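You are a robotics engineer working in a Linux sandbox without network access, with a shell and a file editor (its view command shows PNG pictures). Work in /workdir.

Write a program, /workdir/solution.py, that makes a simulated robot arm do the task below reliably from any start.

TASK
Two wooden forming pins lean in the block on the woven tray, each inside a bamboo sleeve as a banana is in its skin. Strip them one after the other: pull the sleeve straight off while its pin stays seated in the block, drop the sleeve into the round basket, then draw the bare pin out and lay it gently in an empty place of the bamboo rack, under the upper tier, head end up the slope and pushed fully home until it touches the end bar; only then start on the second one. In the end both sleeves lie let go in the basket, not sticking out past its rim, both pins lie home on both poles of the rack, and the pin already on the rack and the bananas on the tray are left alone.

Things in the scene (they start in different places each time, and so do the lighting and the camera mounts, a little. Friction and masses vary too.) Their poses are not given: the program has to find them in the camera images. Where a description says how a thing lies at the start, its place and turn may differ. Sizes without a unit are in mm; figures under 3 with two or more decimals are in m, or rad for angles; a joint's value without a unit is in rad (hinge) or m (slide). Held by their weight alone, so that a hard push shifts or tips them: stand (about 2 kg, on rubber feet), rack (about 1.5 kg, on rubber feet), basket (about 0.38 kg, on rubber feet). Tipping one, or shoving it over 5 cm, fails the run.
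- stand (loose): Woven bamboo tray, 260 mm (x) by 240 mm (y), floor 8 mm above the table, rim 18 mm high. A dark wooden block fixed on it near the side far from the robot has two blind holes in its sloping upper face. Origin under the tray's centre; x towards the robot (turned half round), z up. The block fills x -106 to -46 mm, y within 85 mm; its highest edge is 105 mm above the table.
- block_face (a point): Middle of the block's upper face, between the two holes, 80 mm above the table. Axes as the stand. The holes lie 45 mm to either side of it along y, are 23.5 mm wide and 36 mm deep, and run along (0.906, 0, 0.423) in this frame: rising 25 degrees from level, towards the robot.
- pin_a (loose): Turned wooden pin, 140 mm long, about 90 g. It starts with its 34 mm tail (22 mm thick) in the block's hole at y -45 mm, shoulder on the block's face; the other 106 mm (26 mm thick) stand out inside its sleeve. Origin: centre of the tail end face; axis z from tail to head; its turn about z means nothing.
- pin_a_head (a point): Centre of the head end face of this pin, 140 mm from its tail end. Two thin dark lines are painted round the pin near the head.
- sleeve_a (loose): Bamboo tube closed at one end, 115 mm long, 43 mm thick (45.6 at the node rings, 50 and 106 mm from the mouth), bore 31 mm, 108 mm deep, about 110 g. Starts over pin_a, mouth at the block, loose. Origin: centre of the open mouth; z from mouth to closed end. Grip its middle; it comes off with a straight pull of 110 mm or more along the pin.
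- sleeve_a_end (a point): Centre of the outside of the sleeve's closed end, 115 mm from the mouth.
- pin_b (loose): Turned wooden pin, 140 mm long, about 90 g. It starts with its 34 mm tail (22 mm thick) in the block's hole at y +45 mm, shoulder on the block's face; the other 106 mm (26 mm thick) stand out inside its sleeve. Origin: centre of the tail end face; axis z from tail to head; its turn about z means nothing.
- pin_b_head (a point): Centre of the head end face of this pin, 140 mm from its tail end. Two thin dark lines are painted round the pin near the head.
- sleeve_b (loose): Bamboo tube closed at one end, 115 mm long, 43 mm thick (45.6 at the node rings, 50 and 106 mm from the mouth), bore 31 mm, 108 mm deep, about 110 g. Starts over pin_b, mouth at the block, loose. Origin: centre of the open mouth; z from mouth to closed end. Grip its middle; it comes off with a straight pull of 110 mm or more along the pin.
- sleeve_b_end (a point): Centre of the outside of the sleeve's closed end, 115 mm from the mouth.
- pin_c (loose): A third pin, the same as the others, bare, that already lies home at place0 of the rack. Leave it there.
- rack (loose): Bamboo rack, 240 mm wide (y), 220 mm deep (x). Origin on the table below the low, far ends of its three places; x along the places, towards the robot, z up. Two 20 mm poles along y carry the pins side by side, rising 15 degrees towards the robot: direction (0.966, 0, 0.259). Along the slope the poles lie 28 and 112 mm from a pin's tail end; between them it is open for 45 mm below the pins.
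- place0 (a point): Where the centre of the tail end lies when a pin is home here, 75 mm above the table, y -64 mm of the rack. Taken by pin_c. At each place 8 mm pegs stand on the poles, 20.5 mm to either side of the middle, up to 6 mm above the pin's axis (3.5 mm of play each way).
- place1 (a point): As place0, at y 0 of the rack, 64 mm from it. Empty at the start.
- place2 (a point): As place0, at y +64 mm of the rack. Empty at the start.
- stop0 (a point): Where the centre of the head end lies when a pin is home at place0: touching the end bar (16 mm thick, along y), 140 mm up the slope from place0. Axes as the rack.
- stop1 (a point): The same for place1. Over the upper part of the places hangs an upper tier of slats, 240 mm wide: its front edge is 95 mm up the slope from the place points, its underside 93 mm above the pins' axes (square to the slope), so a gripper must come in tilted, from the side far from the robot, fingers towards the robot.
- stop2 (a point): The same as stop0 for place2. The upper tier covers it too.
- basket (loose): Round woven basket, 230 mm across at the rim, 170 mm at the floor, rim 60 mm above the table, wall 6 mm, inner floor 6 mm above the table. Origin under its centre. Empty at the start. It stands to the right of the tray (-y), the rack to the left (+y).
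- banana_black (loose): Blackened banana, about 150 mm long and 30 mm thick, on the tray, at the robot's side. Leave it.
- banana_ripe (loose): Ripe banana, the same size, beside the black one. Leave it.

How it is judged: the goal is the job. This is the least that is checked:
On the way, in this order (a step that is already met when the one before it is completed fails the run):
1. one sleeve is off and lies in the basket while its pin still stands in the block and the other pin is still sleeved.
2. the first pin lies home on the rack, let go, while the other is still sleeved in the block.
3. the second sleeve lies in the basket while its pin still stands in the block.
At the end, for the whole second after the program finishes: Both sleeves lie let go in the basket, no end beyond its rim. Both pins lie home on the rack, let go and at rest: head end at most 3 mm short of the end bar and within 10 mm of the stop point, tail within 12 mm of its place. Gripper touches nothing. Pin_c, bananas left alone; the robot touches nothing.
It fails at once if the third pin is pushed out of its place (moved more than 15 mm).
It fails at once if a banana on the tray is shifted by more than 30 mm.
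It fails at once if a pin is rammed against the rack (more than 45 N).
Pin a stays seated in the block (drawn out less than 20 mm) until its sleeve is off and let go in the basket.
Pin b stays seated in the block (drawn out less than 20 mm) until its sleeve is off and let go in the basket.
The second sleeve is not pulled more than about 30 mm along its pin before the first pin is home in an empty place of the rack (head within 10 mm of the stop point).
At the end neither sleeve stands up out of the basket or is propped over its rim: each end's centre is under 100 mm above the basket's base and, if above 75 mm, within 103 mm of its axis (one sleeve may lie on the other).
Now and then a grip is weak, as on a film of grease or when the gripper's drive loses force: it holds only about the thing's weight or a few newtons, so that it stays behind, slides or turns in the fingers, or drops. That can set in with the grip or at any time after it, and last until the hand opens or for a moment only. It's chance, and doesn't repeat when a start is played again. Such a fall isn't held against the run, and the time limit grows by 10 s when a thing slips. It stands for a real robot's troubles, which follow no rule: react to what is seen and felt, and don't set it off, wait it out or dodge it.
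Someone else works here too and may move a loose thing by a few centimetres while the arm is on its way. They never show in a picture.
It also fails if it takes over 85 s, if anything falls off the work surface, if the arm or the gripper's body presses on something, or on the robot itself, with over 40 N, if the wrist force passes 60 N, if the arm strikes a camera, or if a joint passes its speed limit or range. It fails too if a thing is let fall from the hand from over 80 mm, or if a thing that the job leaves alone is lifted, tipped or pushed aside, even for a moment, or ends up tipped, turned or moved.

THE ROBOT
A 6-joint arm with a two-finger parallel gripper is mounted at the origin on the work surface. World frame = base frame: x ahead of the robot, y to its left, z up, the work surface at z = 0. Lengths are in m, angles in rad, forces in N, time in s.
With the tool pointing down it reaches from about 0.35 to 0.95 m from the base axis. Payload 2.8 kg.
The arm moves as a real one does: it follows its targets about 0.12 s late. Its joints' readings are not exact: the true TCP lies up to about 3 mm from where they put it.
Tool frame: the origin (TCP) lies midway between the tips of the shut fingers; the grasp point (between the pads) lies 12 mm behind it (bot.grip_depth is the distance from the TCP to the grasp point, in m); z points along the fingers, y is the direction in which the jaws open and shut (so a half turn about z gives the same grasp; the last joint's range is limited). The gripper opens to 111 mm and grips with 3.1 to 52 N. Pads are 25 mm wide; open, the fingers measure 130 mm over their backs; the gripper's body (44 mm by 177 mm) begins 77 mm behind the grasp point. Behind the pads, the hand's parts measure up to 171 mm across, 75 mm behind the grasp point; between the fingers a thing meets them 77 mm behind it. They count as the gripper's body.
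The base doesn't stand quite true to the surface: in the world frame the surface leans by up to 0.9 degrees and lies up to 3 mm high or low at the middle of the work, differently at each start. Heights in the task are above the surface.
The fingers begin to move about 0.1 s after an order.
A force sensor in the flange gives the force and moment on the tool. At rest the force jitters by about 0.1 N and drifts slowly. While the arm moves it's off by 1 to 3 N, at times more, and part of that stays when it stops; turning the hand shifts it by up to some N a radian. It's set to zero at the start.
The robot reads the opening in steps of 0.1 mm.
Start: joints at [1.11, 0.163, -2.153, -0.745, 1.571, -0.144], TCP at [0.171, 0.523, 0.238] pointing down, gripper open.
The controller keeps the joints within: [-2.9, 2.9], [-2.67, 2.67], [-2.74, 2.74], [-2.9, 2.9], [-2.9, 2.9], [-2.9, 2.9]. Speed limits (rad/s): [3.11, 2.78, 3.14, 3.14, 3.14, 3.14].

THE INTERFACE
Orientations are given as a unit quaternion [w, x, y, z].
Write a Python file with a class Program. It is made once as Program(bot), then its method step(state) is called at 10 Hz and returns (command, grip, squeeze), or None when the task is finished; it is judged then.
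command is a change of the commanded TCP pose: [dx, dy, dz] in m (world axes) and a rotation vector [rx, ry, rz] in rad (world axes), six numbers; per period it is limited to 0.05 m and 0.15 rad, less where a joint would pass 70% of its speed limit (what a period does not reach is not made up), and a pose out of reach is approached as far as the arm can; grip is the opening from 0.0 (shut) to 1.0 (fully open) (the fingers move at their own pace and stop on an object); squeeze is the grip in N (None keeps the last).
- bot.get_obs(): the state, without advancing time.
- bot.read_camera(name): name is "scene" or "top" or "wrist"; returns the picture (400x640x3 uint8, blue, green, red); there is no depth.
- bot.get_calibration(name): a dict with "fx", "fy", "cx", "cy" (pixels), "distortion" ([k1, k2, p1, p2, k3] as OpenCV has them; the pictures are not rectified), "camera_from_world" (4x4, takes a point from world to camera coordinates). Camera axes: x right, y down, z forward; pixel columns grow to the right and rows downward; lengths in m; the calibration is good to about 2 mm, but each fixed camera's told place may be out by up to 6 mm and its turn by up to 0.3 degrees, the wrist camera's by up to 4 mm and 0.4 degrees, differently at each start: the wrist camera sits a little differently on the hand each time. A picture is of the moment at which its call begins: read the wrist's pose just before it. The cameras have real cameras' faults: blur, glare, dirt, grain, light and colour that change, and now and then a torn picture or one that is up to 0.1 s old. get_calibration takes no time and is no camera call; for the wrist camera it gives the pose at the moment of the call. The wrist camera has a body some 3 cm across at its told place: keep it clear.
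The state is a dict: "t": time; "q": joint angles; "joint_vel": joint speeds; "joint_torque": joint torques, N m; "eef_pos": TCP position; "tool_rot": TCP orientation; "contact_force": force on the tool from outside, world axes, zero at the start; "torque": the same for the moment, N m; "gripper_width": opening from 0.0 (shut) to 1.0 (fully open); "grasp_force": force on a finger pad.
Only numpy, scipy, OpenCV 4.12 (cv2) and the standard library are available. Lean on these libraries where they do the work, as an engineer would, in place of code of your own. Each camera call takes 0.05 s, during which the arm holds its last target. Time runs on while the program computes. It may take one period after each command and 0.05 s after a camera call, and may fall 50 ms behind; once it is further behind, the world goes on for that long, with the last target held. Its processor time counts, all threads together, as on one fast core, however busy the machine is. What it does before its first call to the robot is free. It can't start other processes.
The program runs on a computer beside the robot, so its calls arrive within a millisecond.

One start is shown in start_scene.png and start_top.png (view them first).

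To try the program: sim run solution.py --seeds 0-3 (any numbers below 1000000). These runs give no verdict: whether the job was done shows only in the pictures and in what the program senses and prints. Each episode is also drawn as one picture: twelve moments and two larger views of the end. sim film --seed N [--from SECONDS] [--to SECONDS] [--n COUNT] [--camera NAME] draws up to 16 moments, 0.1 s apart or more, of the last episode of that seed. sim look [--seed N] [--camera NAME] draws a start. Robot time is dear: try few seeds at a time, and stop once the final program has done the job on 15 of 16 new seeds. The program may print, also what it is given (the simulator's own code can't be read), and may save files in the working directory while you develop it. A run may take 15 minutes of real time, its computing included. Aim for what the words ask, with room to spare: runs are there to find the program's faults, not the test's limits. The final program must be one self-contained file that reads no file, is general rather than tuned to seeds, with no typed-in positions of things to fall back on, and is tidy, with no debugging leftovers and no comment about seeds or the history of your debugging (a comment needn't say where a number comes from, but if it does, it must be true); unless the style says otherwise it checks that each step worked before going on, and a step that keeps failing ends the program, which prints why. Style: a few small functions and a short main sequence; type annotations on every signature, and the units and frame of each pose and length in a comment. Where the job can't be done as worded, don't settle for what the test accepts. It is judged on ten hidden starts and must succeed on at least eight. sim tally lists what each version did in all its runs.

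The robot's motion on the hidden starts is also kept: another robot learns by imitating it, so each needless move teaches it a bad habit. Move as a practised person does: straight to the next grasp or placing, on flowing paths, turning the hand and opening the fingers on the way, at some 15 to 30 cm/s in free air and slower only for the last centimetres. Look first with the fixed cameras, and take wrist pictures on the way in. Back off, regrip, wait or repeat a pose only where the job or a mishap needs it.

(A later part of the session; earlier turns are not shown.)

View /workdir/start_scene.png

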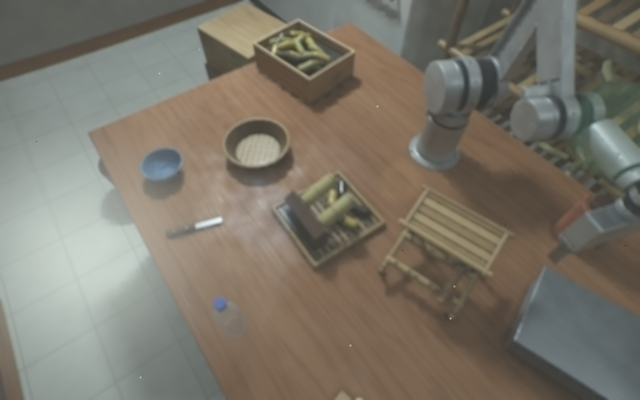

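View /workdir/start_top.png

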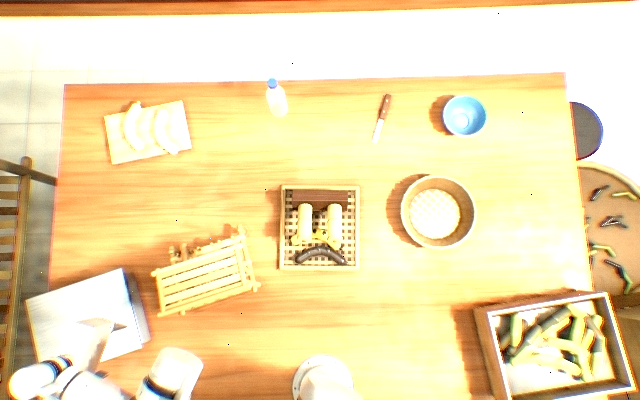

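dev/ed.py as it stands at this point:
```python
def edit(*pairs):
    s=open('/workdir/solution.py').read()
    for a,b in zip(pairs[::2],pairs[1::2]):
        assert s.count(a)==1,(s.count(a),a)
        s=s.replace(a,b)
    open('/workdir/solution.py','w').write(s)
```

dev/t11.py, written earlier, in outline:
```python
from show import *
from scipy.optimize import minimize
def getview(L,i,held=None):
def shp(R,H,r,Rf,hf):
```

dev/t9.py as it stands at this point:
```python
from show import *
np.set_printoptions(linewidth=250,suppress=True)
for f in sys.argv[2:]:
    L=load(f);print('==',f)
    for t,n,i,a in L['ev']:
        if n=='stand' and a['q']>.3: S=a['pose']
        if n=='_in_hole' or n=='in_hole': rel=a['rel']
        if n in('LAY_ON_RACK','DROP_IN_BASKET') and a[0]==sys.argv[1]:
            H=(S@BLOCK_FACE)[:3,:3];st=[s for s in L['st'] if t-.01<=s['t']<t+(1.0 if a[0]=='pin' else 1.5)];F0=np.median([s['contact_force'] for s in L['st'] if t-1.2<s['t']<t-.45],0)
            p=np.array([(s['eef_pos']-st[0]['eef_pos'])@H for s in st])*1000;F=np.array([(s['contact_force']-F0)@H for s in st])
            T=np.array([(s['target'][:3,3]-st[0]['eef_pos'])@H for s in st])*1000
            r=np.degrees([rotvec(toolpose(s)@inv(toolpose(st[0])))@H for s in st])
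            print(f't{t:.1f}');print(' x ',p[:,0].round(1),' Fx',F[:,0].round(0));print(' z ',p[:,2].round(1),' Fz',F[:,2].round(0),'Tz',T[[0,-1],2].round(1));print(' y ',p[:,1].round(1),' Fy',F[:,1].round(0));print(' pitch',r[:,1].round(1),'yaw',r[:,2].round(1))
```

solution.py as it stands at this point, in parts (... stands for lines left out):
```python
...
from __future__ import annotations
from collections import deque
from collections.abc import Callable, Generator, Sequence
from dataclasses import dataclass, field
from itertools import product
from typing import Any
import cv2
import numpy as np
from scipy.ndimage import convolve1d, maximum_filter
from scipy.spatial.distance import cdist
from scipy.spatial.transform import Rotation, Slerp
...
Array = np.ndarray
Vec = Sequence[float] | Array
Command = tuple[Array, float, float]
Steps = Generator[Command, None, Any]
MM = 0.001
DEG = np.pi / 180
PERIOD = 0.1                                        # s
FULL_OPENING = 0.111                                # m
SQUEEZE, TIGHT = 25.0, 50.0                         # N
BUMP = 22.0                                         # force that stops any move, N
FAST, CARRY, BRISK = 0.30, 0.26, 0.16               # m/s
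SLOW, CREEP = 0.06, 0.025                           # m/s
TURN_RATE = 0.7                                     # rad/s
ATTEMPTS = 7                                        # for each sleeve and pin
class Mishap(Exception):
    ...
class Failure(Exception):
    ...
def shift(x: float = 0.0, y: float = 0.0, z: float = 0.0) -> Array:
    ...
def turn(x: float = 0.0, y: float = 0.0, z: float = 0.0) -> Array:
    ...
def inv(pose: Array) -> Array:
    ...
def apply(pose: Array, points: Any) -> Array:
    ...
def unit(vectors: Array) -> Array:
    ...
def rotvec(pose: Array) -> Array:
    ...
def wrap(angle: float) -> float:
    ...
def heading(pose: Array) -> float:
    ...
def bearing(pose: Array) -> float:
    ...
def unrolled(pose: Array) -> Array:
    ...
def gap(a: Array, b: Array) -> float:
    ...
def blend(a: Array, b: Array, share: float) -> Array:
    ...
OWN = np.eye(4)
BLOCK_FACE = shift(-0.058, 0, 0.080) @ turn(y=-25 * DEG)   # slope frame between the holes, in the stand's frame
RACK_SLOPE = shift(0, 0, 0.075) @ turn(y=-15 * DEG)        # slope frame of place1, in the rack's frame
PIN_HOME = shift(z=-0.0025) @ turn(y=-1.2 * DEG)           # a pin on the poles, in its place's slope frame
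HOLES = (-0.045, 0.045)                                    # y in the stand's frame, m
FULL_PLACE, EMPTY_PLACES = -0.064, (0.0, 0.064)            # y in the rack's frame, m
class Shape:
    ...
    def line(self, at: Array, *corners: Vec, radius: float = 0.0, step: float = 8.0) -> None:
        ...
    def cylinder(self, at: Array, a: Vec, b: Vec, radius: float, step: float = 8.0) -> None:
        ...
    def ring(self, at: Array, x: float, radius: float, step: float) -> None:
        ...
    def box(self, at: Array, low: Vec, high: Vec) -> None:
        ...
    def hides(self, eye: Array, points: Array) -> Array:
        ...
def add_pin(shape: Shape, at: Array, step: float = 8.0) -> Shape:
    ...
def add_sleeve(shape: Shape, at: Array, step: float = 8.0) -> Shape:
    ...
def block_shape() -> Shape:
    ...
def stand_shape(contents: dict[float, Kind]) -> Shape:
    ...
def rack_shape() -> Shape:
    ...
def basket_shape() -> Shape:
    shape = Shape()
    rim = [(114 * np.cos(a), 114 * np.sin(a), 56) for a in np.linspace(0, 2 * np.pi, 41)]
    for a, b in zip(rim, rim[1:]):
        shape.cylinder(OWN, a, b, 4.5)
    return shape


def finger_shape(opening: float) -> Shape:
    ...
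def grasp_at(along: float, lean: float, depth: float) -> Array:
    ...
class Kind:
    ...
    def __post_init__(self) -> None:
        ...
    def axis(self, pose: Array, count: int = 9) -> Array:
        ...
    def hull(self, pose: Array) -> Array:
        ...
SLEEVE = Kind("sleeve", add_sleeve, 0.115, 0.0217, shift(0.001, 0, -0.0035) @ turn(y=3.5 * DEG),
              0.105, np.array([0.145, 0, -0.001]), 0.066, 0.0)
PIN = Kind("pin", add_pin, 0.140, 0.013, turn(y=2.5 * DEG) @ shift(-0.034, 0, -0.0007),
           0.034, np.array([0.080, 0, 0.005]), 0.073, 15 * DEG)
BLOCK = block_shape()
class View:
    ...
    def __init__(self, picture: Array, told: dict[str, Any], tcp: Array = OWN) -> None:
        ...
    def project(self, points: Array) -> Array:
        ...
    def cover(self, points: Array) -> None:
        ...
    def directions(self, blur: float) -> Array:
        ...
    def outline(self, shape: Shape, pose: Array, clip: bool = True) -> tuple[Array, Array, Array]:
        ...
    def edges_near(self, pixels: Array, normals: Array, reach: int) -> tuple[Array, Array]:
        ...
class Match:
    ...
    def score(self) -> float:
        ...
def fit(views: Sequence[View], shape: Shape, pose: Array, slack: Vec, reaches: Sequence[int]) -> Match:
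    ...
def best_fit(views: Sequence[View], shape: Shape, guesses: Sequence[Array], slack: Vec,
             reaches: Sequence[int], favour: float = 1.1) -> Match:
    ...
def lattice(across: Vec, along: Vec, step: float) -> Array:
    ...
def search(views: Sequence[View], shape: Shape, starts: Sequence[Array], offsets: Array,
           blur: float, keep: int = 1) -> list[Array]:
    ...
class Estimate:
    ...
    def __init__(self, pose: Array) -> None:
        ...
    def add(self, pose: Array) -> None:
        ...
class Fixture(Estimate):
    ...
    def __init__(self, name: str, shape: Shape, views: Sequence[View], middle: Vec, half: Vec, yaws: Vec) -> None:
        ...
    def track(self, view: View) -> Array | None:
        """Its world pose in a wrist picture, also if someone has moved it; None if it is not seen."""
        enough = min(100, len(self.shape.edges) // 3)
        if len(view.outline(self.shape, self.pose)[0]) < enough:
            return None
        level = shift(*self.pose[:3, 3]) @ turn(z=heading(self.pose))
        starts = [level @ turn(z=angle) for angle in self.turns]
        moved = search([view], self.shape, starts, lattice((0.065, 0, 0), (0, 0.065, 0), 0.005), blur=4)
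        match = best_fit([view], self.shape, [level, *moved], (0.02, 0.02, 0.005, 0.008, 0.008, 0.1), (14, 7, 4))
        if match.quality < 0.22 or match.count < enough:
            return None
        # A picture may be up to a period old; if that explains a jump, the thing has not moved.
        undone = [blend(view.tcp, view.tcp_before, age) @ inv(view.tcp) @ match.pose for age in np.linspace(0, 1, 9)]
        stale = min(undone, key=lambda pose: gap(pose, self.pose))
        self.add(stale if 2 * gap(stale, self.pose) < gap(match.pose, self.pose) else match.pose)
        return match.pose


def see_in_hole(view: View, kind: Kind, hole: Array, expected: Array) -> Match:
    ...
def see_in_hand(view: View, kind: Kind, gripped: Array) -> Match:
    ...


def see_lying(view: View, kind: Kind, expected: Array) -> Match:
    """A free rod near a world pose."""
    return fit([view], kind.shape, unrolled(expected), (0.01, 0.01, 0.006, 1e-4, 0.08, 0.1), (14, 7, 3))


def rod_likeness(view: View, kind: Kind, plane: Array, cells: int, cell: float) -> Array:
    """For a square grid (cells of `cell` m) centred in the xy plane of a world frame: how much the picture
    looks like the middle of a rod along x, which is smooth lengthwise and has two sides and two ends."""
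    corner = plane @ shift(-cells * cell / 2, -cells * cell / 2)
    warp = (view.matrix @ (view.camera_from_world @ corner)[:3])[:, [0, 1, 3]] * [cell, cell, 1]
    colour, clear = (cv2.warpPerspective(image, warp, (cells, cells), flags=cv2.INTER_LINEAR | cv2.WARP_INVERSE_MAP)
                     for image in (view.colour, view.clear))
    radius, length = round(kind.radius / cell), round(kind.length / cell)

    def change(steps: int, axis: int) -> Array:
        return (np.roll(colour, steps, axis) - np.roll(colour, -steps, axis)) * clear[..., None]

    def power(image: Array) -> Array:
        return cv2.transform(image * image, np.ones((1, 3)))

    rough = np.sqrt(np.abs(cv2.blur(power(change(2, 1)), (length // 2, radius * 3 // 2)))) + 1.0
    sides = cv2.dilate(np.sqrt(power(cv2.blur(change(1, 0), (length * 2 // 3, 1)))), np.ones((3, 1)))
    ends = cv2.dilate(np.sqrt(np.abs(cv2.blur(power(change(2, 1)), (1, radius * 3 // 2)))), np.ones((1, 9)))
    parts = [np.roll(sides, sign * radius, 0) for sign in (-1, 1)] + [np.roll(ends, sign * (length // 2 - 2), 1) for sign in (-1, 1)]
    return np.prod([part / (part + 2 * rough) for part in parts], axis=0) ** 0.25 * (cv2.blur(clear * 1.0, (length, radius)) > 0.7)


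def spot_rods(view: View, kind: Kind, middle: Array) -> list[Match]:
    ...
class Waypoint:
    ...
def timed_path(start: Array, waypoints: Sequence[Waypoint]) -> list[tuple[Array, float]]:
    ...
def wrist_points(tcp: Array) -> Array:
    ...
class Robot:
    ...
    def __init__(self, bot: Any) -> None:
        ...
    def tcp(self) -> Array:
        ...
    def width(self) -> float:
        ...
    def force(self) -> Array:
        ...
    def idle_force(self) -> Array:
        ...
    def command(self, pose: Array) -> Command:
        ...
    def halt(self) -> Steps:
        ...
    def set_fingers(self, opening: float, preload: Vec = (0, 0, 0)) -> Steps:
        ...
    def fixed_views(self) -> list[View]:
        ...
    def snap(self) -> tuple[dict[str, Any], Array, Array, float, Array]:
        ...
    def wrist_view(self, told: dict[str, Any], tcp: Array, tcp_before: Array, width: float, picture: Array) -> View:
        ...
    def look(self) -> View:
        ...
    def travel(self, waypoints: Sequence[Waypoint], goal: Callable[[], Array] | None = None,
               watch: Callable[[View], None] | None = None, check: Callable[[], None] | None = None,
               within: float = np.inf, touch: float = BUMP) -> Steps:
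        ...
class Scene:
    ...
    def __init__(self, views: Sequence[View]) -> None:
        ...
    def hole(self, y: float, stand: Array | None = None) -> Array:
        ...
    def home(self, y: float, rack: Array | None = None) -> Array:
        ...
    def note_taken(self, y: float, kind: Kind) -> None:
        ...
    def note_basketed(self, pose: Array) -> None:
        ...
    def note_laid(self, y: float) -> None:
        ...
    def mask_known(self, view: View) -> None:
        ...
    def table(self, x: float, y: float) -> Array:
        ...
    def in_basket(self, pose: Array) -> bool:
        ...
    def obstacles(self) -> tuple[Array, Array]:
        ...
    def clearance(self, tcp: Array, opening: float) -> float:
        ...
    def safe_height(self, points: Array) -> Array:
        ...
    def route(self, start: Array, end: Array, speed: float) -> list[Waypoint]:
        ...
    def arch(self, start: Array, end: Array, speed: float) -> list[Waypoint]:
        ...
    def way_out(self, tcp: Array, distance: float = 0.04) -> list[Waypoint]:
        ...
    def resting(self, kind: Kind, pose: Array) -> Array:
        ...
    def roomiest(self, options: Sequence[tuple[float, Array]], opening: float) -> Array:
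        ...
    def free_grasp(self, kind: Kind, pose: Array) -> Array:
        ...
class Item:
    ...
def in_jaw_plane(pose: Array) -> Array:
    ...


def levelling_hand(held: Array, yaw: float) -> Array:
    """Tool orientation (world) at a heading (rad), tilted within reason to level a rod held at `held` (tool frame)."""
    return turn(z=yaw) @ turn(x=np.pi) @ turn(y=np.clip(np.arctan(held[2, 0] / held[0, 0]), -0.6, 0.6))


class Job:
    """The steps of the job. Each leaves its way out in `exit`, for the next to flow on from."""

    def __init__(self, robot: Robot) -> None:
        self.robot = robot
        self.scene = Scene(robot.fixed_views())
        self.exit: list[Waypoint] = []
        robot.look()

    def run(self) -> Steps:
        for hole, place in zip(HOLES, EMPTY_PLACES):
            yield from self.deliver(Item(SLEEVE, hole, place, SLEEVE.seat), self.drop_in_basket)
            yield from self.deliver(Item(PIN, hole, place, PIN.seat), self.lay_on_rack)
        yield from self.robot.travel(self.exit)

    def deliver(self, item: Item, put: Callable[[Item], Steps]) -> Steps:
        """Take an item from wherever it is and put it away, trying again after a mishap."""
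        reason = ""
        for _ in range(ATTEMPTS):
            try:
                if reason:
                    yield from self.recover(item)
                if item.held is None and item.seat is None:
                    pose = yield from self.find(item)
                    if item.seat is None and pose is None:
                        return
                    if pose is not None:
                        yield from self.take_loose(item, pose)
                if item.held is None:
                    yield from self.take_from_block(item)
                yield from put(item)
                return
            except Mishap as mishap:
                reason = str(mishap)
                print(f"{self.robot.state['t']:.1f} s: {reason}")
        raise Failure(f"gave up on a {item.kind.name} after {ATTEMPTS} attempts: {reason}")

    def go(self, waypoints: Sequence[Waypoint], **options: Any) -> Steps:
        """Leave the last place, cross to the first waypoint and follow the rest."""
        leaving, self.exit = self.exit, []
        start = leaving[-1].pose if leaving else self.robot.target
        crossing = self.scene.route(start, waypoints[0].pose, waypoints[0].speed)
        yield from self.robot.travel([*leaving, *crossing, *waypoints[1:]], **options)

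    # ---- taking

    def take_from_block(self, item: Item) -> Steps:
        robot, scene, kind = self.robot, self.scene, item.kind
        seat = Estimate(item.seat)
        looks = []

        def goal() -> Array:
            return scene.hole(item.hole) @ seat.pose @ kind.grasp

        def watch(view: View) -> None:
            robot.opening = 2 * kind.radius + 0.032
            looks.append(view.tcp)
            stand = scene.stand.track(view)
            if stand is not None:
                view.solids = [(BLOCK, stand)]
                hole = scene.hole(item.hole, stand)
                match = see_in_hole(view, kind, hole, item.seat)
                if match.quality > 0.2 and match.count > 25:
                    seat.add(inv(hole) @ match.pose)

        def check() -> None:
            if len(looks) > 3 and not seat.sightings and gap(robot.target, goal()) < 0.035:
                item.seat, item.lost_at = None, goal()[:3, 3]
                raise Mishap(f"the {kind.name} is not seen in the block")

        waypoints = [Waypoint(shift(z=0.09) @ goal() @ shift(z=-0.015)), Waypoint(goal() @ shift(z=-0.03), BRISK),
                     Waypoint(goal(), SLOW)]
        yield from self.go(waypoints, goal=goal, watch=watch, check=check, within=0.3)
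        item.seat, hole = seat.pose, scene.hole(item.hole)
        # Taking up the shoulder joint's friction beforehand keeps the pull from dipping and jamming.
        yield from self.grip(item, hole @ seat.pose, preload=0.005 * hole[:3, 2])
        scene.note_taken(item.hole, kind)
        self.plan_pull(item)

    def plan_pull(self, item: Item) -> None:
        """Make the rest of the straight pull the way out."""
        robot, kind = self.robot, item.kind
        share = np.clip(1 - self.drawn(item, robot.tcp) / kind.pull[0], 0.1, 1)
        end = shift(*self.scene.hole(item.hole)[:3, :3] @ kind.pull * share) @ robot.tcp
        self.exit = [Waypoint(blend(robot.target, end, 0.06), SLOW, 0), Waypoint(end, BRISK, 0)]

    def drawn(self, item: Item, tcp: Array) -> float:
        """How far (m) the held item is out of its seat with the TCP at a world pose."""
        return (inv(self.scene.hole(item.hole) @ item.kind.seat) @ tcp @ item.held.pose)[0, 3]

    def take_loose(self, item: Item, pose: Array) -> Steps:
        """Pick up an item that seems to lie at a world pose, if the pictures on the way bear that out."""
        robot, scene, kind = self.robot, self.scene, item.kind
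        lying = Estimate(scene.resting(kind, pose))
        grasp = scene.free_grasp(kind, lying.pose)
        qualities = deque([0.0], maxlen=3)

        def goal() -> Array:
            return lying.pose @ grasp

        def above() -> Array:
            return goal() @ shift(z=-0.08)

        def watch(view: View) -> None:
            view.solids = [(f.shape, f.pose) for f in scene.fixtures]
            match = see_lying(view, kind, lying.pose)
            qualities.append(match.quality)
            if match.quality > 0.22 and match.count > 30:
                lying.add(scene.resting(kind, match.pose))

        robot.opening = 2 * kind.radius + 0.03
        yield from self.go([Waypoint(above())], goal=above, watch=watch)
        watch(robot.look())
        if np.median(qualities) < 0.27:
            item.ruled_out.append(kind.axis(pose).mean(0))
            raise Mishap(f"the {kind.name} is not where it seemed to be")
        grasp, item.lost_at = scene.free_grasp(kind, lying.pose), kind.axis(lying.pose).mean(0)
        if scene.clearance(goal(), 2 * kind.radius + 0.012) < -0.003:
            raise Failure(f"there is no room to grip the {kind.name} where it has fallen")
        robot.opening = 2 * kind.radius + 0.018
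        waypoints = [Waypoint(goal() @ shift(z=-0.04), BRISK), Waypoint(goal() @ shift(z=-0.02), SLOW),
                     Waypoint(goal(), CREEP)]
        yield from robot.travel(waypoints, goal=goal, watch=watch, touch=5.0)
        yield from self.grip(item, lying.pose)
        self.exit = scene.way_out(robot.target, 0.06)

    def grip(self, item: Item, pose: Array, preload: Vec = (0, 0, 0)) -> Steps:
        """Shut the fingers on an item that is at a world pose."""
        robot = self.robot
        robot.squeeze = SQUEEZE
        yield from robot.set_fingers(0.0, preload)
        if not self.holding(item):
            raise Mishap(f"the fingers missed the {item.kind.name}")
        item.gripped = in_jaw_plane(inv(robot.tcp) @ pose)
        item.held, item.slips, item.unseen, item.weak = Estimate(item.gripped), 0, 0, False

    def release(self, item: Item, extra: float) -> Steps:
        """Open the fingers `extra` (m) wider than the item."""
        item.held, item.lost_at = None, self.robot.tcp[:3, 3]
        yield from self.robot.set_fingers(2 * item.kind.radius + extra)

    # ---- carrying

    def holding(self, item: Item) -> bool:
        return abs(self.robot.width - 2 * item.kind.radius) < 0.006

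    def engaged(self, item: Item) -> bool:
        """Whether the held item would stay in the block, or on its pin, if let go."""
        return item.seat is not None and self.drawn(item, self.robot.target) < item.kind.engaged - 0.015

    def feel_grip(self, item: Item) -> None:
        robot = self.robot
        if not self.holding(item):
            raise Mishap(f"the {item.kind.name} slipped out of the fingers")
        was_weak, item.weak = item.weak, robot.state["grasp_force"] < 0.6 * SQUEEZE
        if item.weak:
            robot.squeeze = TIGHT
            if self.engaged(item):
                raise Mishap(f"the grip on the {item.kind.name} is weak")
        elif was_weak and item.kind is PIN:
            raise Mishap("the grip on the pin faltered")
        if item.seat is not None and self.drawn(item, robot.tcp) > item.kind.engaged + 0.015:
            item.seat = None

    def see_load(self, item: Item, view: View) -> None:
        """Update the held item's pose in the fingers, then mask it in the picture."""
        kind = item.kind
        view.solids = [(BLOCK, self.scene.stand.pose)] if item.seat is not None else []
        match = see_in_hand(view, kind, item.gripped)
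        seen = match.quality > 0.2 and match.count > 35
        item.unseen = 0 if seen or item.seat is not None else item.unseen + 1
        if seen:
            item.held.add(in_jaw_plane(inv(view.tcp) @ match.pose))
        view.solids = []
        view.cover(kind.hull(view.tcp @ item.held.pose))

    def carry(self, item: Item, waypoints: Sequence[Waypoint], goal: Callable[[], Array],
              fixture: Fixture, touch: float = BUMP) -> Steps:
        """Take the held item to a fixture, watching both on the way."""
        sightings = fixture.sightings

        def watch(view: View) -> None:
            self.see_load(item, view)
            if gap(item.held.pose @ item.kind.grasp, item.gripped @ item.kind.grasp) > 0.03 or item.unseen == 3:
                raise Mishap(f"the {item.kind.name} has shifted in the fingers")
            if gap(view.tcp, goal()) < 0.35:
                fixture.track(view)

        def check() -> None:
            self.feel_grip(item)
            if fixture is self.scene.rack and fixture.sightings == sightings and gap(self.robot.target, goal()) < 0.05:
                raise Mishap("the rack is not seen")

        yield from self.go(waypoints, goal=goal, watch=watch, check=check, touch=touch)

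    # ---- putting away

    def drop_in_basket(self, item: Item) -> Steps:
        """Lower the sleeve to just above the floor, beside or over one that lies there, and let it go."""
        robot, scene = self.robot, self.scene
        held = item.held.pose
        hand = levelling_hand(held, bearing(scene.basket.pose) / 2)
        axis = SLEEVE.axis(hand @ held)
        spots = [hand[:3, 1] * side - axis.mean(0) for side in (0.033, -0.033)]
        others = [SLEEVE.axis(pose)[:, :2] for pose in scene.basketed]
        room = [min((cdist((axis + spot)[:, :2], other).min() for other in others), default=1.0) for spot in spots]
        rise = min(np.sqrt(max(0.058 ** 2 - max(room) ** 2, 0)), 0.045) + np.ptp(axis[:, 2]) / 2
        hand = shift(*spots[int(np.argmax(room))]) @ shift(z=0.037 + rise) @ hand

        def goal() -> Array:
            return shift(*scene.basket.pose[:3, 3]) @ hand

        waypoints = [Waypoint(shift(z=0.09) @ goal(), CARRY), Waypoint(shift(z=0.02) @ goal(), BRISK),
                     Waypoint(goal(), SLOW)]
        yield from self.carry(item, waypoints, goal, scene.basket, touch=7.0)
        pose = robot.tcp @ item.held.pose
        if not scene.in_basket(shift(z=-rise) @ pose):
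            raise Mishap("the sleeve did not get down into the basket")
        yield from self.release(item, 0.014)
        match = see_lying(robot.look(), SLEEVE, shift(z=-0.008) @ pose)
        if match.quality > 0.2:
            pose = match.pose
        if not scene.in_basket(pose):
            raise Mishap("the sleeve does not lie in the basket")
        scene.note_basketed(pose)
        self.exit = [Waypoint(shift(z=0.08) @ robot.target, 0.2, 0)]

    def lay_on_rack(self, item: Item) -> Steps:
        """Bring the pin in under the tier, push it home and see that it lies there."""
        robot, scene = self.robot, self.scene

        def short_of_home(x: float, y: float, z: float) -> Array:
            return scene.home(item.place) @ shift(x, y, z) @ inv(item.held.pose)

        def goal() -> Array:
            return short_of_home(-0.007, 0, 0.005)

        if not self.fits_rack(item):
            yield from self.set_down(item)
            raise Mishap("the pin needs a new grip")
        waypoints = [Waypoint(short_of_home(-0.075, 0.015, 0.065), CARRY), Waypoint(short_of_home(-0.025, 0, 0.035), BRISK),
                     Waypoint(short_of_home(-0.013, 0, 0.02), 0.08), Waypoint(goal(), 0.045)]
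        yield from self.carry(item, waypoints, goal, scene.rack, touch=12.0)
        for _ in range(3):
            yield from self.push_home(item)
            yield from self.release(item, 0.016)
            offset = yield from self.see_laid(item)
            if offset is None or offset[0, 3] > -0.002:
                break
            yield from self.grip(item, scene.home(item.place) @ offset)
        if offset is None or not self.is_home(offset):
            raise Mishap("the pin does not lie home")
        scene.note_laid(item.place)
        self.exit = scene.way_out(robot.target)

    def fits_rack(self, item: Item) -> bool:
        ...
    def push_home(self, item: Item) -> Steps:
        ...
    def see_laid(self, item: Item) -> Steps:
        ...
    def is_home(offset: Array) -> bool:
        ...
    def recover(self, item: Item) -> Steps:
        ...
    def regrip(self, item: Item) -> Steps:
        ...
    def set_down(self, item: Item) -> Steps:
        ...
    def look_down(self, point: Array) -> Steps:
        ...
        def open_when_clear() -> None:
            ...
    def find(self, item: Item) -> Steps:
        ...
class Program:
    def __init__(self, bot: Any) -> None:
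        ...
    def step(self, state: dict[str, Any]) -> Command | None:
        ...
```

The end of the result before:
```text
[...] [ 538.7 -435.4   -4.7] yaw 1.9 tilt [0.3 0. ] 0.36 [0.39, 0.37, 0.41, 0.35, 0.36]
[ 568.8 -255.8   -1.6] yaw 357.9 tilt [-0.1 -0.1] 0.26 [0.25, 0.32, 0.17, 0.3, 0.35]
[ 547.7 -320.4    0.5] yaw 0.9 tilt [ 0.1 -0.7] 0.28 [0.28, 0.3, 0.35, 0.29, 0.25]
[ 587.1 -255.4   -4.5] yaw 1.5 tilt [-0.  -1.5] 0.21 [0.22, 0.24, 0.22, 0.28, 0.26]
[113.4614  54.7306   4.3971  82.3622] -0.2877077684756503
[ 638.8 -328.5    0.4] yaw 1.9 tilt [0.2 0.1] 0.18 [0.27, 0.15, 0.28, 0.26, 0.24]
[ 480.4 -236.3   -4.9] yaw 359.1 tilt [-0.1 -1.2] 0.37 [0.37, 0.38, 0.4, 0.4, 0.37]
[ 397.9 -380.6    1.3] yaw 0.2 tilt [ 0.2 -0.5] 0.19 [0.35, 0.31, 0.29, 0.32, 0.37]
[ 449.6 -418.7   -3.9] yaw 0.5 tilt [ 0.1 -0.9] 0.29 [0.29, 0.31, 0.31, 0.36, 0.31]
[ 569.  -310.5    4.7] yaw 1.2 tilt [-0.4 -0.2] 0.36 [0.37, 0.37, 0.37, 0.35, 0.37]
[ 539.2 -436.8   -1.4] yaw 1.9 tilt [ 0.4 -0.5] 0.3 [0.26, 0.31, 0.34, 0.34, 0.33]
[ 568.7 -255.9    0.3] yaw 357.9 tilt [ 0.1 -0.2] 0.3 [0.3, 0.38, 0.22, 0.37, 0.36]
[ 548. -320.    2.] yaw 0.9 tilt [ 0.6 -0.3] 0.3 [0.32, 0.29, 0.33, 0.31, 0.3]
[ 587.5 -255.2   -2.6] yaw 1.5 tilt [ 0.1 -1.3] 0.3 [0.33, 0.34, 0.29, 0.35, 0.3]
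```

```bash
cd /workdir/dev && cat > e22.py <<'E'
from ed import edit
s=open('/workdir/solution.py').read()
a=s.index('    def drop_in_basket(');b=s.index('    def lay_on_rack(')
s=s[:a]+'''    def drop_in_basket(self, item: Item) -> Steps:
        """Lower the sleeve into the basket, alongside one that lies there, and let it go."""
        robot, scene = self.robot, self.scene
        other = Estimate(scene.basketed[0]) if scene.basketed else None

        def goal() -> Array:
            return shift(*scene.basket.pose[:3, 3]) @ release_pose(item.held.pose, bearing(scene.basket.pose) / 2, other)

        def survey(view: View) -> None:
            basket = scene.basket.track(view)
            if basket is not None and other:
                match = see_in_basket(view, basket, heading(other.pose), ON_FLOOR)
                if match.score > 0.24:
                    other.add(shift(*-basket[:3, 3]) @ match.pose)
                    scene.basketed[0] = other.pose

        waypoints = [Waypoint(shift(z=0.13 - goal()[2, 3]) @ goal(), CARRY), Waypoint(shift(z=0.025) @ goal(), BRISK),
                     Waypoint(goal(), SLOW)]
        yield from self.carry(item, waypoints, goal, survey, touch=7.0)
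        pose = robot.tcp @ item.held.pose
        if not scene.in_basket(shift(z=-0.01) @ pose):
            raise Mishap("the sleeve did not get down into the basket")
        yield from self.release(item, 0.014)
        match = see_in_basket(robot.look(), scene.basket.pose, heading(pose), ON_FLOOR + PROPPED)
        if match.score > 0.24 and not scene.in_basket(match.pose):
            raise Mishap("the sleeve does not lie in the basket")
        scene.note_basketed(match.pose if match.score > 0.24 else pose)
        self.exit = [Waypoint(shift(z=0.115 - robot.target[2, 3]) @ robot.target, 0.2, 0)]

'''+s[b:]
a=s.index('    def carry(');b=s.index('    # ---- putting away')
s=s[:a]+'''    def carry(self, item: Item, waypoints: Sequence[Waypoint], goal: Callable[[], Array],
              survey: Callable[[View], Any], touch: float, check: Callable[[], None] | None = None) -> Steps:
        """Take the held item to a goal (TCP, world), watching it all the way; `survey` gets the later pictures."""

        def watch(view: View) -> None:
            self.see_load(item, view)
            if gap(item.held.pose @ item.kind.grasp, item.gripped @ item.kind.grasp) > 0.03 or item.unseen == 3:
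                raise Mishap(f"the {item.kind.name} has shifted in the fingers")
            if gap(view.tcp, goal()) < 0.35:
                survey(view)

        def check_all() -> None:
            self.feel_grip(item)
            if check:
                check()

        yield from self.go(waypoints, goal=goal, watch=watch, check=check_all, touch=touch)

'''+s[b:]
open('/workdir/solution.py','w').write(s)
edit(
'''        if not self.fits_rack(item):
''','''        def check() -> None:
            if scene.rack.sightings == sightings and gap(robot.target, goal()) < 0.05:
                raise Mishap("the rack is not seen")

        sightings = scene.rack.sightings
        if not self.fits_rack(item):
''',
"self.carry(item, waypoints, goal, scene.rack, touch=12.0)","self.carry(item, waypoints, goal, scene.rack.track, touch=12.0, check=check)",
'''class Job:
''','''def release_pose(held: Array, yaw: float, other: Estimate | None) -> Array:
    """TCP pose (from the basket's origin, world axes) at which to let go of a sleeve held at `held` (tool frame),
    at about a heading (rad). It is off the middle, and high enough to clear an `other` sleeve that lies there."""
    aside, height = -0.031, 0.043   # to the hand's left, and of its axis, m
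    if other:
        yaw += np.clip(wrap(2 * (heading(other.pose) - yaw)) / 2, -0.8, 0.8)
        across = SLEEVE.axis(turn(z=-yaw) @ other.pose)[:, 1]
        aside = np.clip(3 * (0.01 - across.mean()), -0.031, 0.031)
        room = np.abs(across - aside).min() if other.sightings > 1 else 0.0
        height += min(np.sqrt(max(0.058 ** 2 - room ** 2, 0)), 0.035)
    hand = levelling_hand(held, yaw)
    axis = SLEEVE.axis(hand @ held)
    return shift(*apply(turn(z=yaw), (0, aside, height)) - (*axis.mean(0)[:2], axis[:, 2].min())) @ hand


class Job:
''',
'''def rod_likeness(''','''def see_in_basket(view: View, basket: Array, yaw: float, rests: Sequence[Array]) -> Match:
    """A sleeve in the basket (world pose), near a heading (rad), resting in one of several ways."""
    starts = [shift(*basket[:3, 3]) @ turn(z=yaw + angle * DEG) @ rest @ shift(-SLEEVE.length / 2)
              for angle, rest in product(range(-42, 43, 7), rests)]
    guesses = search([view], SLEEVE.shape, starts, lattice((0.045, 0, 0), (0, 0.045, 0), 0.005), blur=3, keep=3)
    return best_fit([view], SLEEVE.shape, guesses, (0.006, 0.006, 0.004, 1e-4, 0.05, 0.08), (8, 4), favour=1.0)


def rod_likeness(''',
'''HOLES = (''','''ON_FLOOR = [shift(z=0.030)]                                # the middle of a sleeve in the basket, from its origin
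PROPPED = [shift(z=0.065) @ turn(y=pitch * DEG) for pitch in (0, -38, 38)]
HOLES = (''',
"rim = [(114 * np.cos(a), 114 * np.sin(a), 56)","rim = [(114.5 * np.cos(a), 114.5 * np.sin(a), 56.5)",
'''        shape.cylinder(OWN, a, b, 4.5)
''','''        shape.cylinder(OWN, a, b, 3.6)
    shape.ring(turn(y=-90 * DEG), 7, 82.2, step=8)
''',
"len(self.shape.edges) // 3)","len(self.shape.edges) // 4)",
"if match.quality < 0.22 or match.count < enough:","if match.quality < 0.2 or match.count < enough:",
"preload=0.005 * hole[:3, 2]","preload=0.0037 * hole[:3, 2]",
)
E
python3 e22.py; cat > t12.py <<'E'
from t11 import *
import time
ims=[]
for f in '18474_10188 18475_10191 18474_10192 18474_10198 18183_7648 18184_7647 16802 16812 16818 16843 17154 17200'.split():
    L=load(f);vs=[View(cv2.imdecode(L['pics'][i][3],1),L['pics'][i][2]) for i in(0,1)];sc=Scene(vs);print('==',f,pp(sc.basket.pose))
    cur=None;k=0
    for t,n,i,a in L['ev']:
        if i is None: cur=(n,a[0]);k+=n=='DROP_IN_BASKET'
        elif n=='in_hand' and cur==('DROP_IN_BASKET','sleeve'):
            v=getview(L,i);v.tcp_before=v.tcp
            if np.linalg.norm(v.tcp[:2,3]-sc.basket.pose[:2,3])>.3: continue
            b=sc.basket.track(v)
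            if b is None: print(f'{t:.1f} -');continue
            o=f'{t:.1f} {(b[:3,3]*1000).round()}'
            if sc.basketed:
                t0=time.process_time();m=see_in_basket(v,b,heading(sc.basketed[0]),ON_FLOOR);o+=f' other s{m.score:.2f} n{m.count} {((SLEEVE.axis(m.pose).mean(0)-b[:3,3])*1000).round()} {np.degrees(heading(m.pose))%360:.0f} {time.process_time()-t0:.3f}'
            print(o)
        elif n=='lying' and cur==('RELEASE','sleeve'):
            v=getview(L,i);v.clear[4:-45,4:-4]=1;w=L['pics'][i][1]['gripper_width']*.111
            for side in(-1,1): v.cover(apply(v.tcp,[(x,side*(w/2+y*MM),z*MM) for x in(-.014,.014) for y,z in((-1.5,2),(9,2),(-1.5,-90),(15,-90))]))
            t0=time.process_time();m=see_in_basket(v,sc.basket.pose,heading(a['pose']),ON_FLOOR+PROPPED);b=sc.basket.pose
            print(f' after s{m.score:.2f} n{m.count} {((SLEEVE.axis(m.pose).mean(0)-b[:3,3])*1000).round()} {np.degrees(heading(m.pose))%360:.0f} in={sc.in_basket(m.pose)} {time.process_time()-t0:.3f}');sc.note_basketed(m.pose)
E
python3 t12.py
```

```text
== 18474_10188 [ 637.8 -328.7   -7.1] yaw 359.9 tilt [ 0. -0.]
8.0 -
8.3 [ 639. -334.   -3.]
8.5 [ 638. -334.   -3.]
8.8 [ 639. -332.   -0.]
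9.0 [ 639. -331.   -0.]
9.3 [ 639. -330.    1.]
9.5 [ 642. -336.   -5.]
9.8 [ 638. -329.    0.]
10.0 [ 638. -329.    1.]
10.3 [ 638. -329.    1.]
 after s0.28 n110 [  5. -35.  31.] 166 in=True 0.103
25.3 -
25.6 -
25.8 -
26.1 -
27.3 -
27.6 -
27.8 [ 640. -332.    1.] other s0.23 n46 [-11. -29.  30.] 166 0.040
28.1 [ 638. -332.   -1.] other s0.29 n111 [ -9. -30.  30.] 165 0.044
28.3 [ 639. -331.    2.] other s0.36 n140 [ -9. -30.  30.] 166 0.042
28.6 [ 638. -330.   -0.] other s0.30 n99 [ -9. -31.  29.] 166 0.042
28.8 [ 638. -330.   -0.] other s0.29 n88 [ -9. -32.  29.] 166 0.043
29.1 [ 638. -330.    0.] other s0.34 n105 [ -9. -31.  30.] 166 0.045
29.3 [ 638. -330.   -1.] other s0.39 n98 [ -9. -31.  30.] 166 0.043
 after s0.34 n92 [ 7. 33. 33.] 166 in=True 0.103
== 18475_10191 [ 479.5 -235.5  -10.6] yaw 359.9 tilt [ 0.1 -0.2]
7.6 -
7.8 -
8.1 [ 479. -240.  -10.]
8.3 [ 479. -239.  -11.]
8.6 [ 479. -237.  -10.]
8.8 [ 480. -236.   -9.]
9.1 [ 480. -235.   -8.]
9.3 [ 480. -235.   -8.]
9.6 [ 480. -234.   -8.]
9.8 [ 480. -235.   -8.]
10.1 [ 481. -234.   -8.]
 after s0.37 n110 [ -8. -34.  29.] 167 in=True 0.090
24.8 -
25.1 -
25.3 -
25.6 -
26.6 -
26.8 -
27.1 [ 481. -238.   -7.] other s0.13 n89 [-14.  20.  30.] 137 0.034
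27.3 [ 484. -241.   -8.] other s0.15 n120 [-7. 27. 34.] 167 0.034
27.6 [ 487. -253.   -4.] other s0.39 n117 [ -9. -31.  25.] 167 0.036
27.8 [ 480. -236.   -9.] other s0.39 n151 [ -8. -32.  30.] 166 0.037
28.1 [ 480. -235.   -9.] other s0.34 n106 [ -8. -33.  29.] 167 0.041
28.3 [ 480. -235.   -9.] other s0.37 n115 [ -8. -33.  30.] 167 0.039
28.6 [ 480. -236.   -9.] other s0.40 n106 [ -8. -33.  30.] 167 0.044
28.8 [ 480. -236.   -8.] other s0.25 n106 [ 20. -39.  30.] 167 0.036
 after s0.38 n95 [ -8. -33.  31.] 167 in=True 0.084
== 18474_10192 [ 377.6 -381.7  -11. ] yaw 0.0 tilt [ 0. -0.]
8.4 -
8.6 [ 394. -387.  -10.]
8.9 [ 399. -382.   -0.]
9.1 [ 399. -381.   -1.]
9.4 [ 401. -380.    3.]
9.6 [ 401. -379.    3.]
9.9 [ 401. -378.    2.]
10.1 [ 401. -378.    2.]
 after s0.38 n100 [-31. -34.  36.] 156 in=True 0.082
26.5 -
26.7 -
27.0 -
27.2 -
27.5 -
27.7 [ 396. -382.    2.] other s0.20 n101 [-10.  14.  30.] 160 0.030
28.0 [ 396. -380.    1.] other s0.30 n144 [-11.  11.  30.] 157 0.042
28.2 [ 397. -381.    1.] other s0.21 n84 [-5. 26. 31.] 156 0.037
28.5 [ 397. -378.    3.] other s0.12 n55 [20. -3. 29.] 158 0.053
28.7 [ 397. -379.    1.] other s0.22 n38 [-11.  12.  31.] 157 0.040
== 18474_10198 [ 446.  -415.1   -6.5] yaw 359.9 tilt [-0.1 -0. ]
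8.0 -
8.2 -
8.5 [ 447. -423.   -8.]
8.7 [ 448. -420.   -7.]
9.0 [ 448. -421.   -9.]
9.2 [ 449. -420.   -9.]
9.5 [ 449. -418.   -8.]
9.7 [ 450. -419.   -7.]
10.0 [ 450. -419.   -6.]
10.2 [ 450. -419.   -6.]
 after s0.35 n105 [-13. -30.  30.] 158 in=True 0.104
25.2 -
25.4 -
25.7 -
25.9 -
26.2 [ 453. -419.   -5.] other s0.10 n77 [-42.  47.  29.] 167 0.040
26.4 -
26.7 -
26.9 [ 446. -425.   -9.] other s0.09 n84 [-46.  42.  32.] 142 0.041
27.2 [ 447. -423.   -8.] other s0.10 n158 [-10.  31.  31.] 187 0.043
27.4 [ 446. -421.   -9.] other s0.32 n99 [-11. -30.  32.] 158 0.043
27.7 [ 448. -422.   -9.] other s0.39 n158 [-11. -27.  34.] 158 0.046
27.9 [ 448. -420.   -9.] other s0.34 n100 [-12. -30.  31.] 159 0.041
28.2 [ 449. -420.   -7.] other s0.36 n87 [-13. -30.  29.] 159 0.037
28.4 [ 448. -420.   -7.] other s0.42 n105 [-12. -30.  29.] 159 0.041
28.7 [ 448. -420.   -7.] other s0.39 n100 [-12. -29.  31.] 158 0.038
 after s0.38 n91 [-11. -29.  31.] 157 in=True 0.092
== 18183_7648 [ 567.6 -310.3   -3.7] yaw 359.9 tilt [-0.  0.]
8.0 -
8.2 -
8.4 [ 568. -313.    1.]
8.7 [ 568. -314.   -1.]
8.9 [ 569. -312.    0.]
9.2 [ 570. -311.    2.]
9.4 [ 569. -311.    3.]
9.7 [ 569. -310.    3.]
9.9 [ 569. -310.    3.]
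10.2 [ 569. -310.    4.]
10.4 [ 569. -310.    4.]
 after s0.26 n116 [ -0. -34.  30.] 165 in=True 0.107
28.3 -
28.6 -
28.8 [ 568. -313.    2.] other s0.21 n62 [ -9. -30.  28.] 161 0.048
29.1 [ 570. -314.    2.] other s0.39 n122 [ -8. -28.  31.] 164 0.036
29.3 [ 569. -313.    1.] other s0.40 n140 [ -8. -29.  32.] 165 0.036
29.6 [ 569. -310.    2.] other s0.38 n90 [ -8. -32.  30.] 165 0.039
29.8 [ 568. -311.    4.] other s0.40 n105 [ -7. -31.  29.] 165 0.040
30.1 [ 568. -311.    4.] other s0.43 n101 [ -8. -31.  28.] 165 0.038
30.3 [ 569. -311.    4.] other s0.32 n96 [ -8. -30.  29.] 166 0.038
 after s0.43 n86 [ -7. -31.  29.] 164 in=True 0.089
== 18184_7647 [ 558.5 -409.5   -2.6] yaw 0.0 tilt [ 0.1 -0.1]
7.8 -
8.1 [ 558. -413.   -4.]
8.3 [ 539. -440.   -6.]
8.6 [ 538. -439.   -7.]
8.8 [ 540. -438.   -3.]
9.1 [ 540. -437.   -5.]
9.3 [ 539. -436.   -5.]
9.6 [ 539. -435.   -5.]
9.8 [ 539. -435.   -5.]
10.1 [ 539. -435.   -5.]
10.3 [ 539. -435.   -4.]
 after s0.34 n107 [ -8. -33.  30.] 162 in=True 0.108
27.6 -
27.9 -
28.1 [ 543. -451.   -4.] other s0.11 n100 [-43.  42.  33.] 131 0.043
28.4 [ 537. -439.   -7.] other s0.28 n88 [ -9. -34.  27.] 163 0.039
28.6 [ 539. -437.   -1.] other s0.31 n142 [ -7. -32.  29.] 162 0.037
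28.9 [ 539. -437.   -5.] other s0.15 n68 [ -0. -16.  31.] 156 0.057
29.1 [ 538. -436.   -4.] other s0.16 n71 [ -1. -16.  30.] 157 0.059
29.4 [ 538. -436.   -4.] other s0.27 n115 [  1. -34.  30.] 162 0.057
29.6 [ 538. -437.   -5.] other s0.28 n106 [  1. -34.  31.] 161 0.060
 after s0.32 n103 [13. 30. 30.] 160 in=True 0.142
== 16802 [ 449.2 -422.    -5. ] yaw 359.8 tilt [-0.1  0. ]
8.0 -
8.3 [ 436. -405.   -7.]
8.5 [ 437. -406.   -8.]
8.8 [ 438. -422.  -11.]
9.0 [ 438. -411.   -8.]
9.3 [ 437. -409.   -8.]
9.5 [ 436. -403.   -7.]
9.8 [ 437. -403.   -6.]
10.0 [ 436. -404.   -7.]
10.3 [ 436. -402.   -8.]
10.5 [ 436. -402.   -8.]
 after s0.39 n105 [-13. -30.  32.] 159 in=True 0.091
25.8 -
26.0 -
26.3 -
26.5 -
26.8 -
27.0 -
27.3 -
27.5 [ 440. -399.   -9.] other s0.11 n83 [-43.  49.  33.] 192 0.040
27.8 [ 440. -403.   -9.] other s0.14 n102 [ 1. 30. 30.] 166 0.038
28.0 [ 434. -414.  -15.] other s0.32 n73 [-15. -32.  27.] 158 0.038
28.3 [ 435. -406.  -10.] other s0.41 n142 [-11. -27.  32.] 158 0.039
28.5 [ 436. -404.  -10.] other s0.40 n126 [-12. -29.  31.] 158 0.042
28.8 [ 436. -403.  -10.] other s0.41 n89 [-12. -31.  30.] 159 0.045
29.0 [ 435. -404.   -7.] other s0.44 n106 [-11. -29.  29.] 158 0.053
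29.3 [ 435. -404.   -8.] other s0.44 n103 [-11. -29.  29.] 158 0.041
 after s0.41 n90 [-11. -29.  30.] 158 in=True 0.093
== 16812 [ 570.8 -248.5   -3.2] yaw 359.8 tilt [-0.1  0. ]
7.6 -
7.9 [ 568. -258.   -2.]
8.1 [ 569. -259.   -1.]
8.4 [ 567. -258.   -4.]
8.6 [ 568. -257.   -3.]
8.9 [ 568. -256.   -2.]
9.1 [ 569. -256.   -2.]
9.4 -
9.6 [ 569. -256.   -1.]
9.9 [ 569. -256.   -1.]
 after s0.31 n109 [ -6. -33.  27.] 169 in=True 0.118
25.1 -
25.4 -
25.6 -
25.9 -
26.1 -
26.4 -
26.6 -
26.9 -
27.1 -
27.4 [ 568. -259.   -0.] other s0.21 n59 [ -4. -29.  30.] 167 0.050
27.6 [ 567. -258.   -3.] other s0.33 n115 [ -4. -31.  29.] 170 0.049
27.9 [ 568. -257.   -4.] other s0.35 n140 [ -4. -30.  32.] 167 0.052
28.1 [ 569. -257.   -2.] other s0.34 n101 [ -6. -31.  30.] 168 0.049
28.4 [ 569. -256.   -3.] other s0.31 n91 [ -6. -32.  30.] 168 0.039
28.6 [ 569. -257.   -5.] other s0.30 n108 [ -5. -30.  31.] 168 0.037
28.9 [ 569. -257.   -3.] other s0.39 n101 [ -5. -31.  30.] 169 0.040
 after s0.28 n106 [ 7. 33. 34.] 168 in=True 0.100
== 16818 [ 542.5 -322.7   -3.3] yaw 359.9 tilt [ 0.  -0.1]
7.9 -
8.2 -
8.4 [ 548. -322.   -4.]
8.7 [ 548. -322.   -3.]
8.9 [ 548. -321.   -2.]
9.2 [ 548. -321.   -1.]
9.4 [ 548. -320.    1.]
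9.7 [ 547. -321.    1.]
9.9 [ 547. -321.    1.]
10.2 [ 547. -320.   -2.]
 after s0.35 n111 [ -6. -28.  30.] 165 in=True 0.115
25.4 -
25.7 -
25.9 -
26.2 -
26.4 -
26.7 -
26.9 -
27.2 -
27.4 -
27.7 [ 549. -322.   -3.] other s0.17 n104 [-40.  37.  32.] 123 0.042
27.9 [ 548. -322.   -3.] other s0.29 n101 [ -8. -29.  32.] 165 0.045
28.2 [ 549. -322.   -1.] other s0.40 n117 [ -8. -28.  32.] 165 0.044
28.4 [ 548. -321.   -0.] other s0.40 n104 [ -8. -29.  30.] 165 0.059
28.7 [ 548. -320.    1.] other s0.40 n87 [ -8. -30.  28.] 164 0.045
28.9 [ 547. -321.    0.] other s0.43 n82 [ -8. -31.  27.] 165 0.047
29.2 [ 547. -321.    1.] other s0.44 n101 [ -8. -30.  28.] 164 0.040
29.4 [ 547. -321.    1.] other s0.45 n98 [ -8. -30.  29.] 164 0.040
 after s0.43 n94 [ -7. -30.  29.] 164 in=True 0.085
== 16843 [ 574.9 -238.7   -5.7] yaw 359.8 tilt [ 0.  -0.1]
7.3 -
7.5 -
7.8 [ 571. -249.   -6.]
8.0 [ 570. -249.   -8.]
8.3 [ 580. -264.  -12.]
8.5 [ 586. -256.   -7.]
8.8 -
9.0 [ 587. -255.   -6.]
9.3 [ 587. -254.   -5.]
9.5 [ 586. -254.   -5.]
9.8 [ 586. -255.   -6.]
 after s0.28 n105 [ -5. -33.  31.] 168 in=True 0.075
25.0 -
25.2 -
25.5 -
25.7 -
26.0 -
26.2 -
26.5 -
26.7 -
27.0 -
27.2 [ 588. -259.   -8.] other s0.24 n42 [ -9. -34.  29.] 166 0.028
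27.5 [ 586. -258.   -8.] other s0.27 n106 [ -5. -32.  31.] 169 0.029
27.7 [ 585. -257.   -8.] other s0.36 n140 [ -3. -32.  33.] 168 0.031
28.0 -
28.2 [ 586. -255.   -6.] other s0.35 n90 [ -5. -33.  31.] 168 0.030
28.5 [ 585. -255.   -5.] other s0.37 n107 [ -5. -33.  30.] 168 0.033
28.7 -
29.0 [ 586. -256.   -2.] other s0.41 n97 [ -5. -31.  27.] 168 0.032
 after s0.42 n93 [ -5. -33.  30.] 168 in=True 0.078
== 17154 [ 536.4 -383.9   -2.9] yaw 359.9 tilt [-0.1 -0.1]
8.0 -
8.2 -
8.5 [ 544. -388.   -3.]
8.7 [ 540. -391.   -9.]
9.0 [ 541. -390.   -8.]
9.2 [ 543. -390.   -6.]
9.5 [ 542. -389.   -5.]
9.7 [ 542. -388.   -5.]
10.0 [ 542. -389.   -5.]
10.2 [ 542. -389.   -5.]
10.5 [ 542. -389.   -5.]
 after s0.37 n106 [-10. -32.  29.] 162 in=True 0.102
36.2 -
36.5 -
36.8 [ 544. -400.   -5.] other s0.22 n58 [-2. 33. 28.] 183 0.035
37.0 [ 540. -391.   -8.] other s0.36 n69 [ -9. -31.  31.] 161 0.037
37.2 [ 541. -391.   -8.] other s0.43 n144 [ -9. -30.  32.] 162 0.040
37.5 -
== 17200 [ 580.2 -332.7   -8.5] yaw 359.9 tilt [ 0.1 -0. ]
7.8 -
8.0 -
8.2 [ 578. -332.   -8.]
8.5 [ 578. -330.   -6.]
8.8 [ 580. -329.   -2.]
15.7 [ 569. -322.   -5.]
16.0 [ 579. -329.    1.]
16.2 [ 577. -328.   -0.]
16.5 [ 579. -328.   -0.]
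16.7 [ 581. -328.    1.]
17.0 [ 579. -327.   -0.]
17.2 [ 579. -328.   -0.]
17.5 [ 579. -328.   -0.]
17.7 [ 580. -328.   -1.]
18.0 [ 579. -328.   -1.]
18.2 -
18.5 [ 580. -328.   -0.]
 after s0.38 n106 [ -9. -29.  30.] 165 in=True 0.088
33.6 -
33.9 -
34.1 -
34.4 -
35.6 -
35.9 -
36.1 [ 580. -331.   -2.] other s0.10 n93 [-46.  41.  32.] 140 0.034
36.4 [ 579. -330.   -4.] other s0.29 n101 [ -8. -28.  33.] 165 0.035
43.7 -
43.9 -
44.2 -
44.4 -
44.7 -
44.9 -
45.2 [ 580. -329.   -3.] other s0.34 n116 [ -9. -28.  33.] 165 0.035
45.4 [ 579. -328.   -3.] other s0.41 n89 [ -8. -29.  32.] 166 0.034
45.7 -
45.9 -
46.2 -
 after s0.44 n102 [ -9. -29.  30.] 166 in=True 0.087
```

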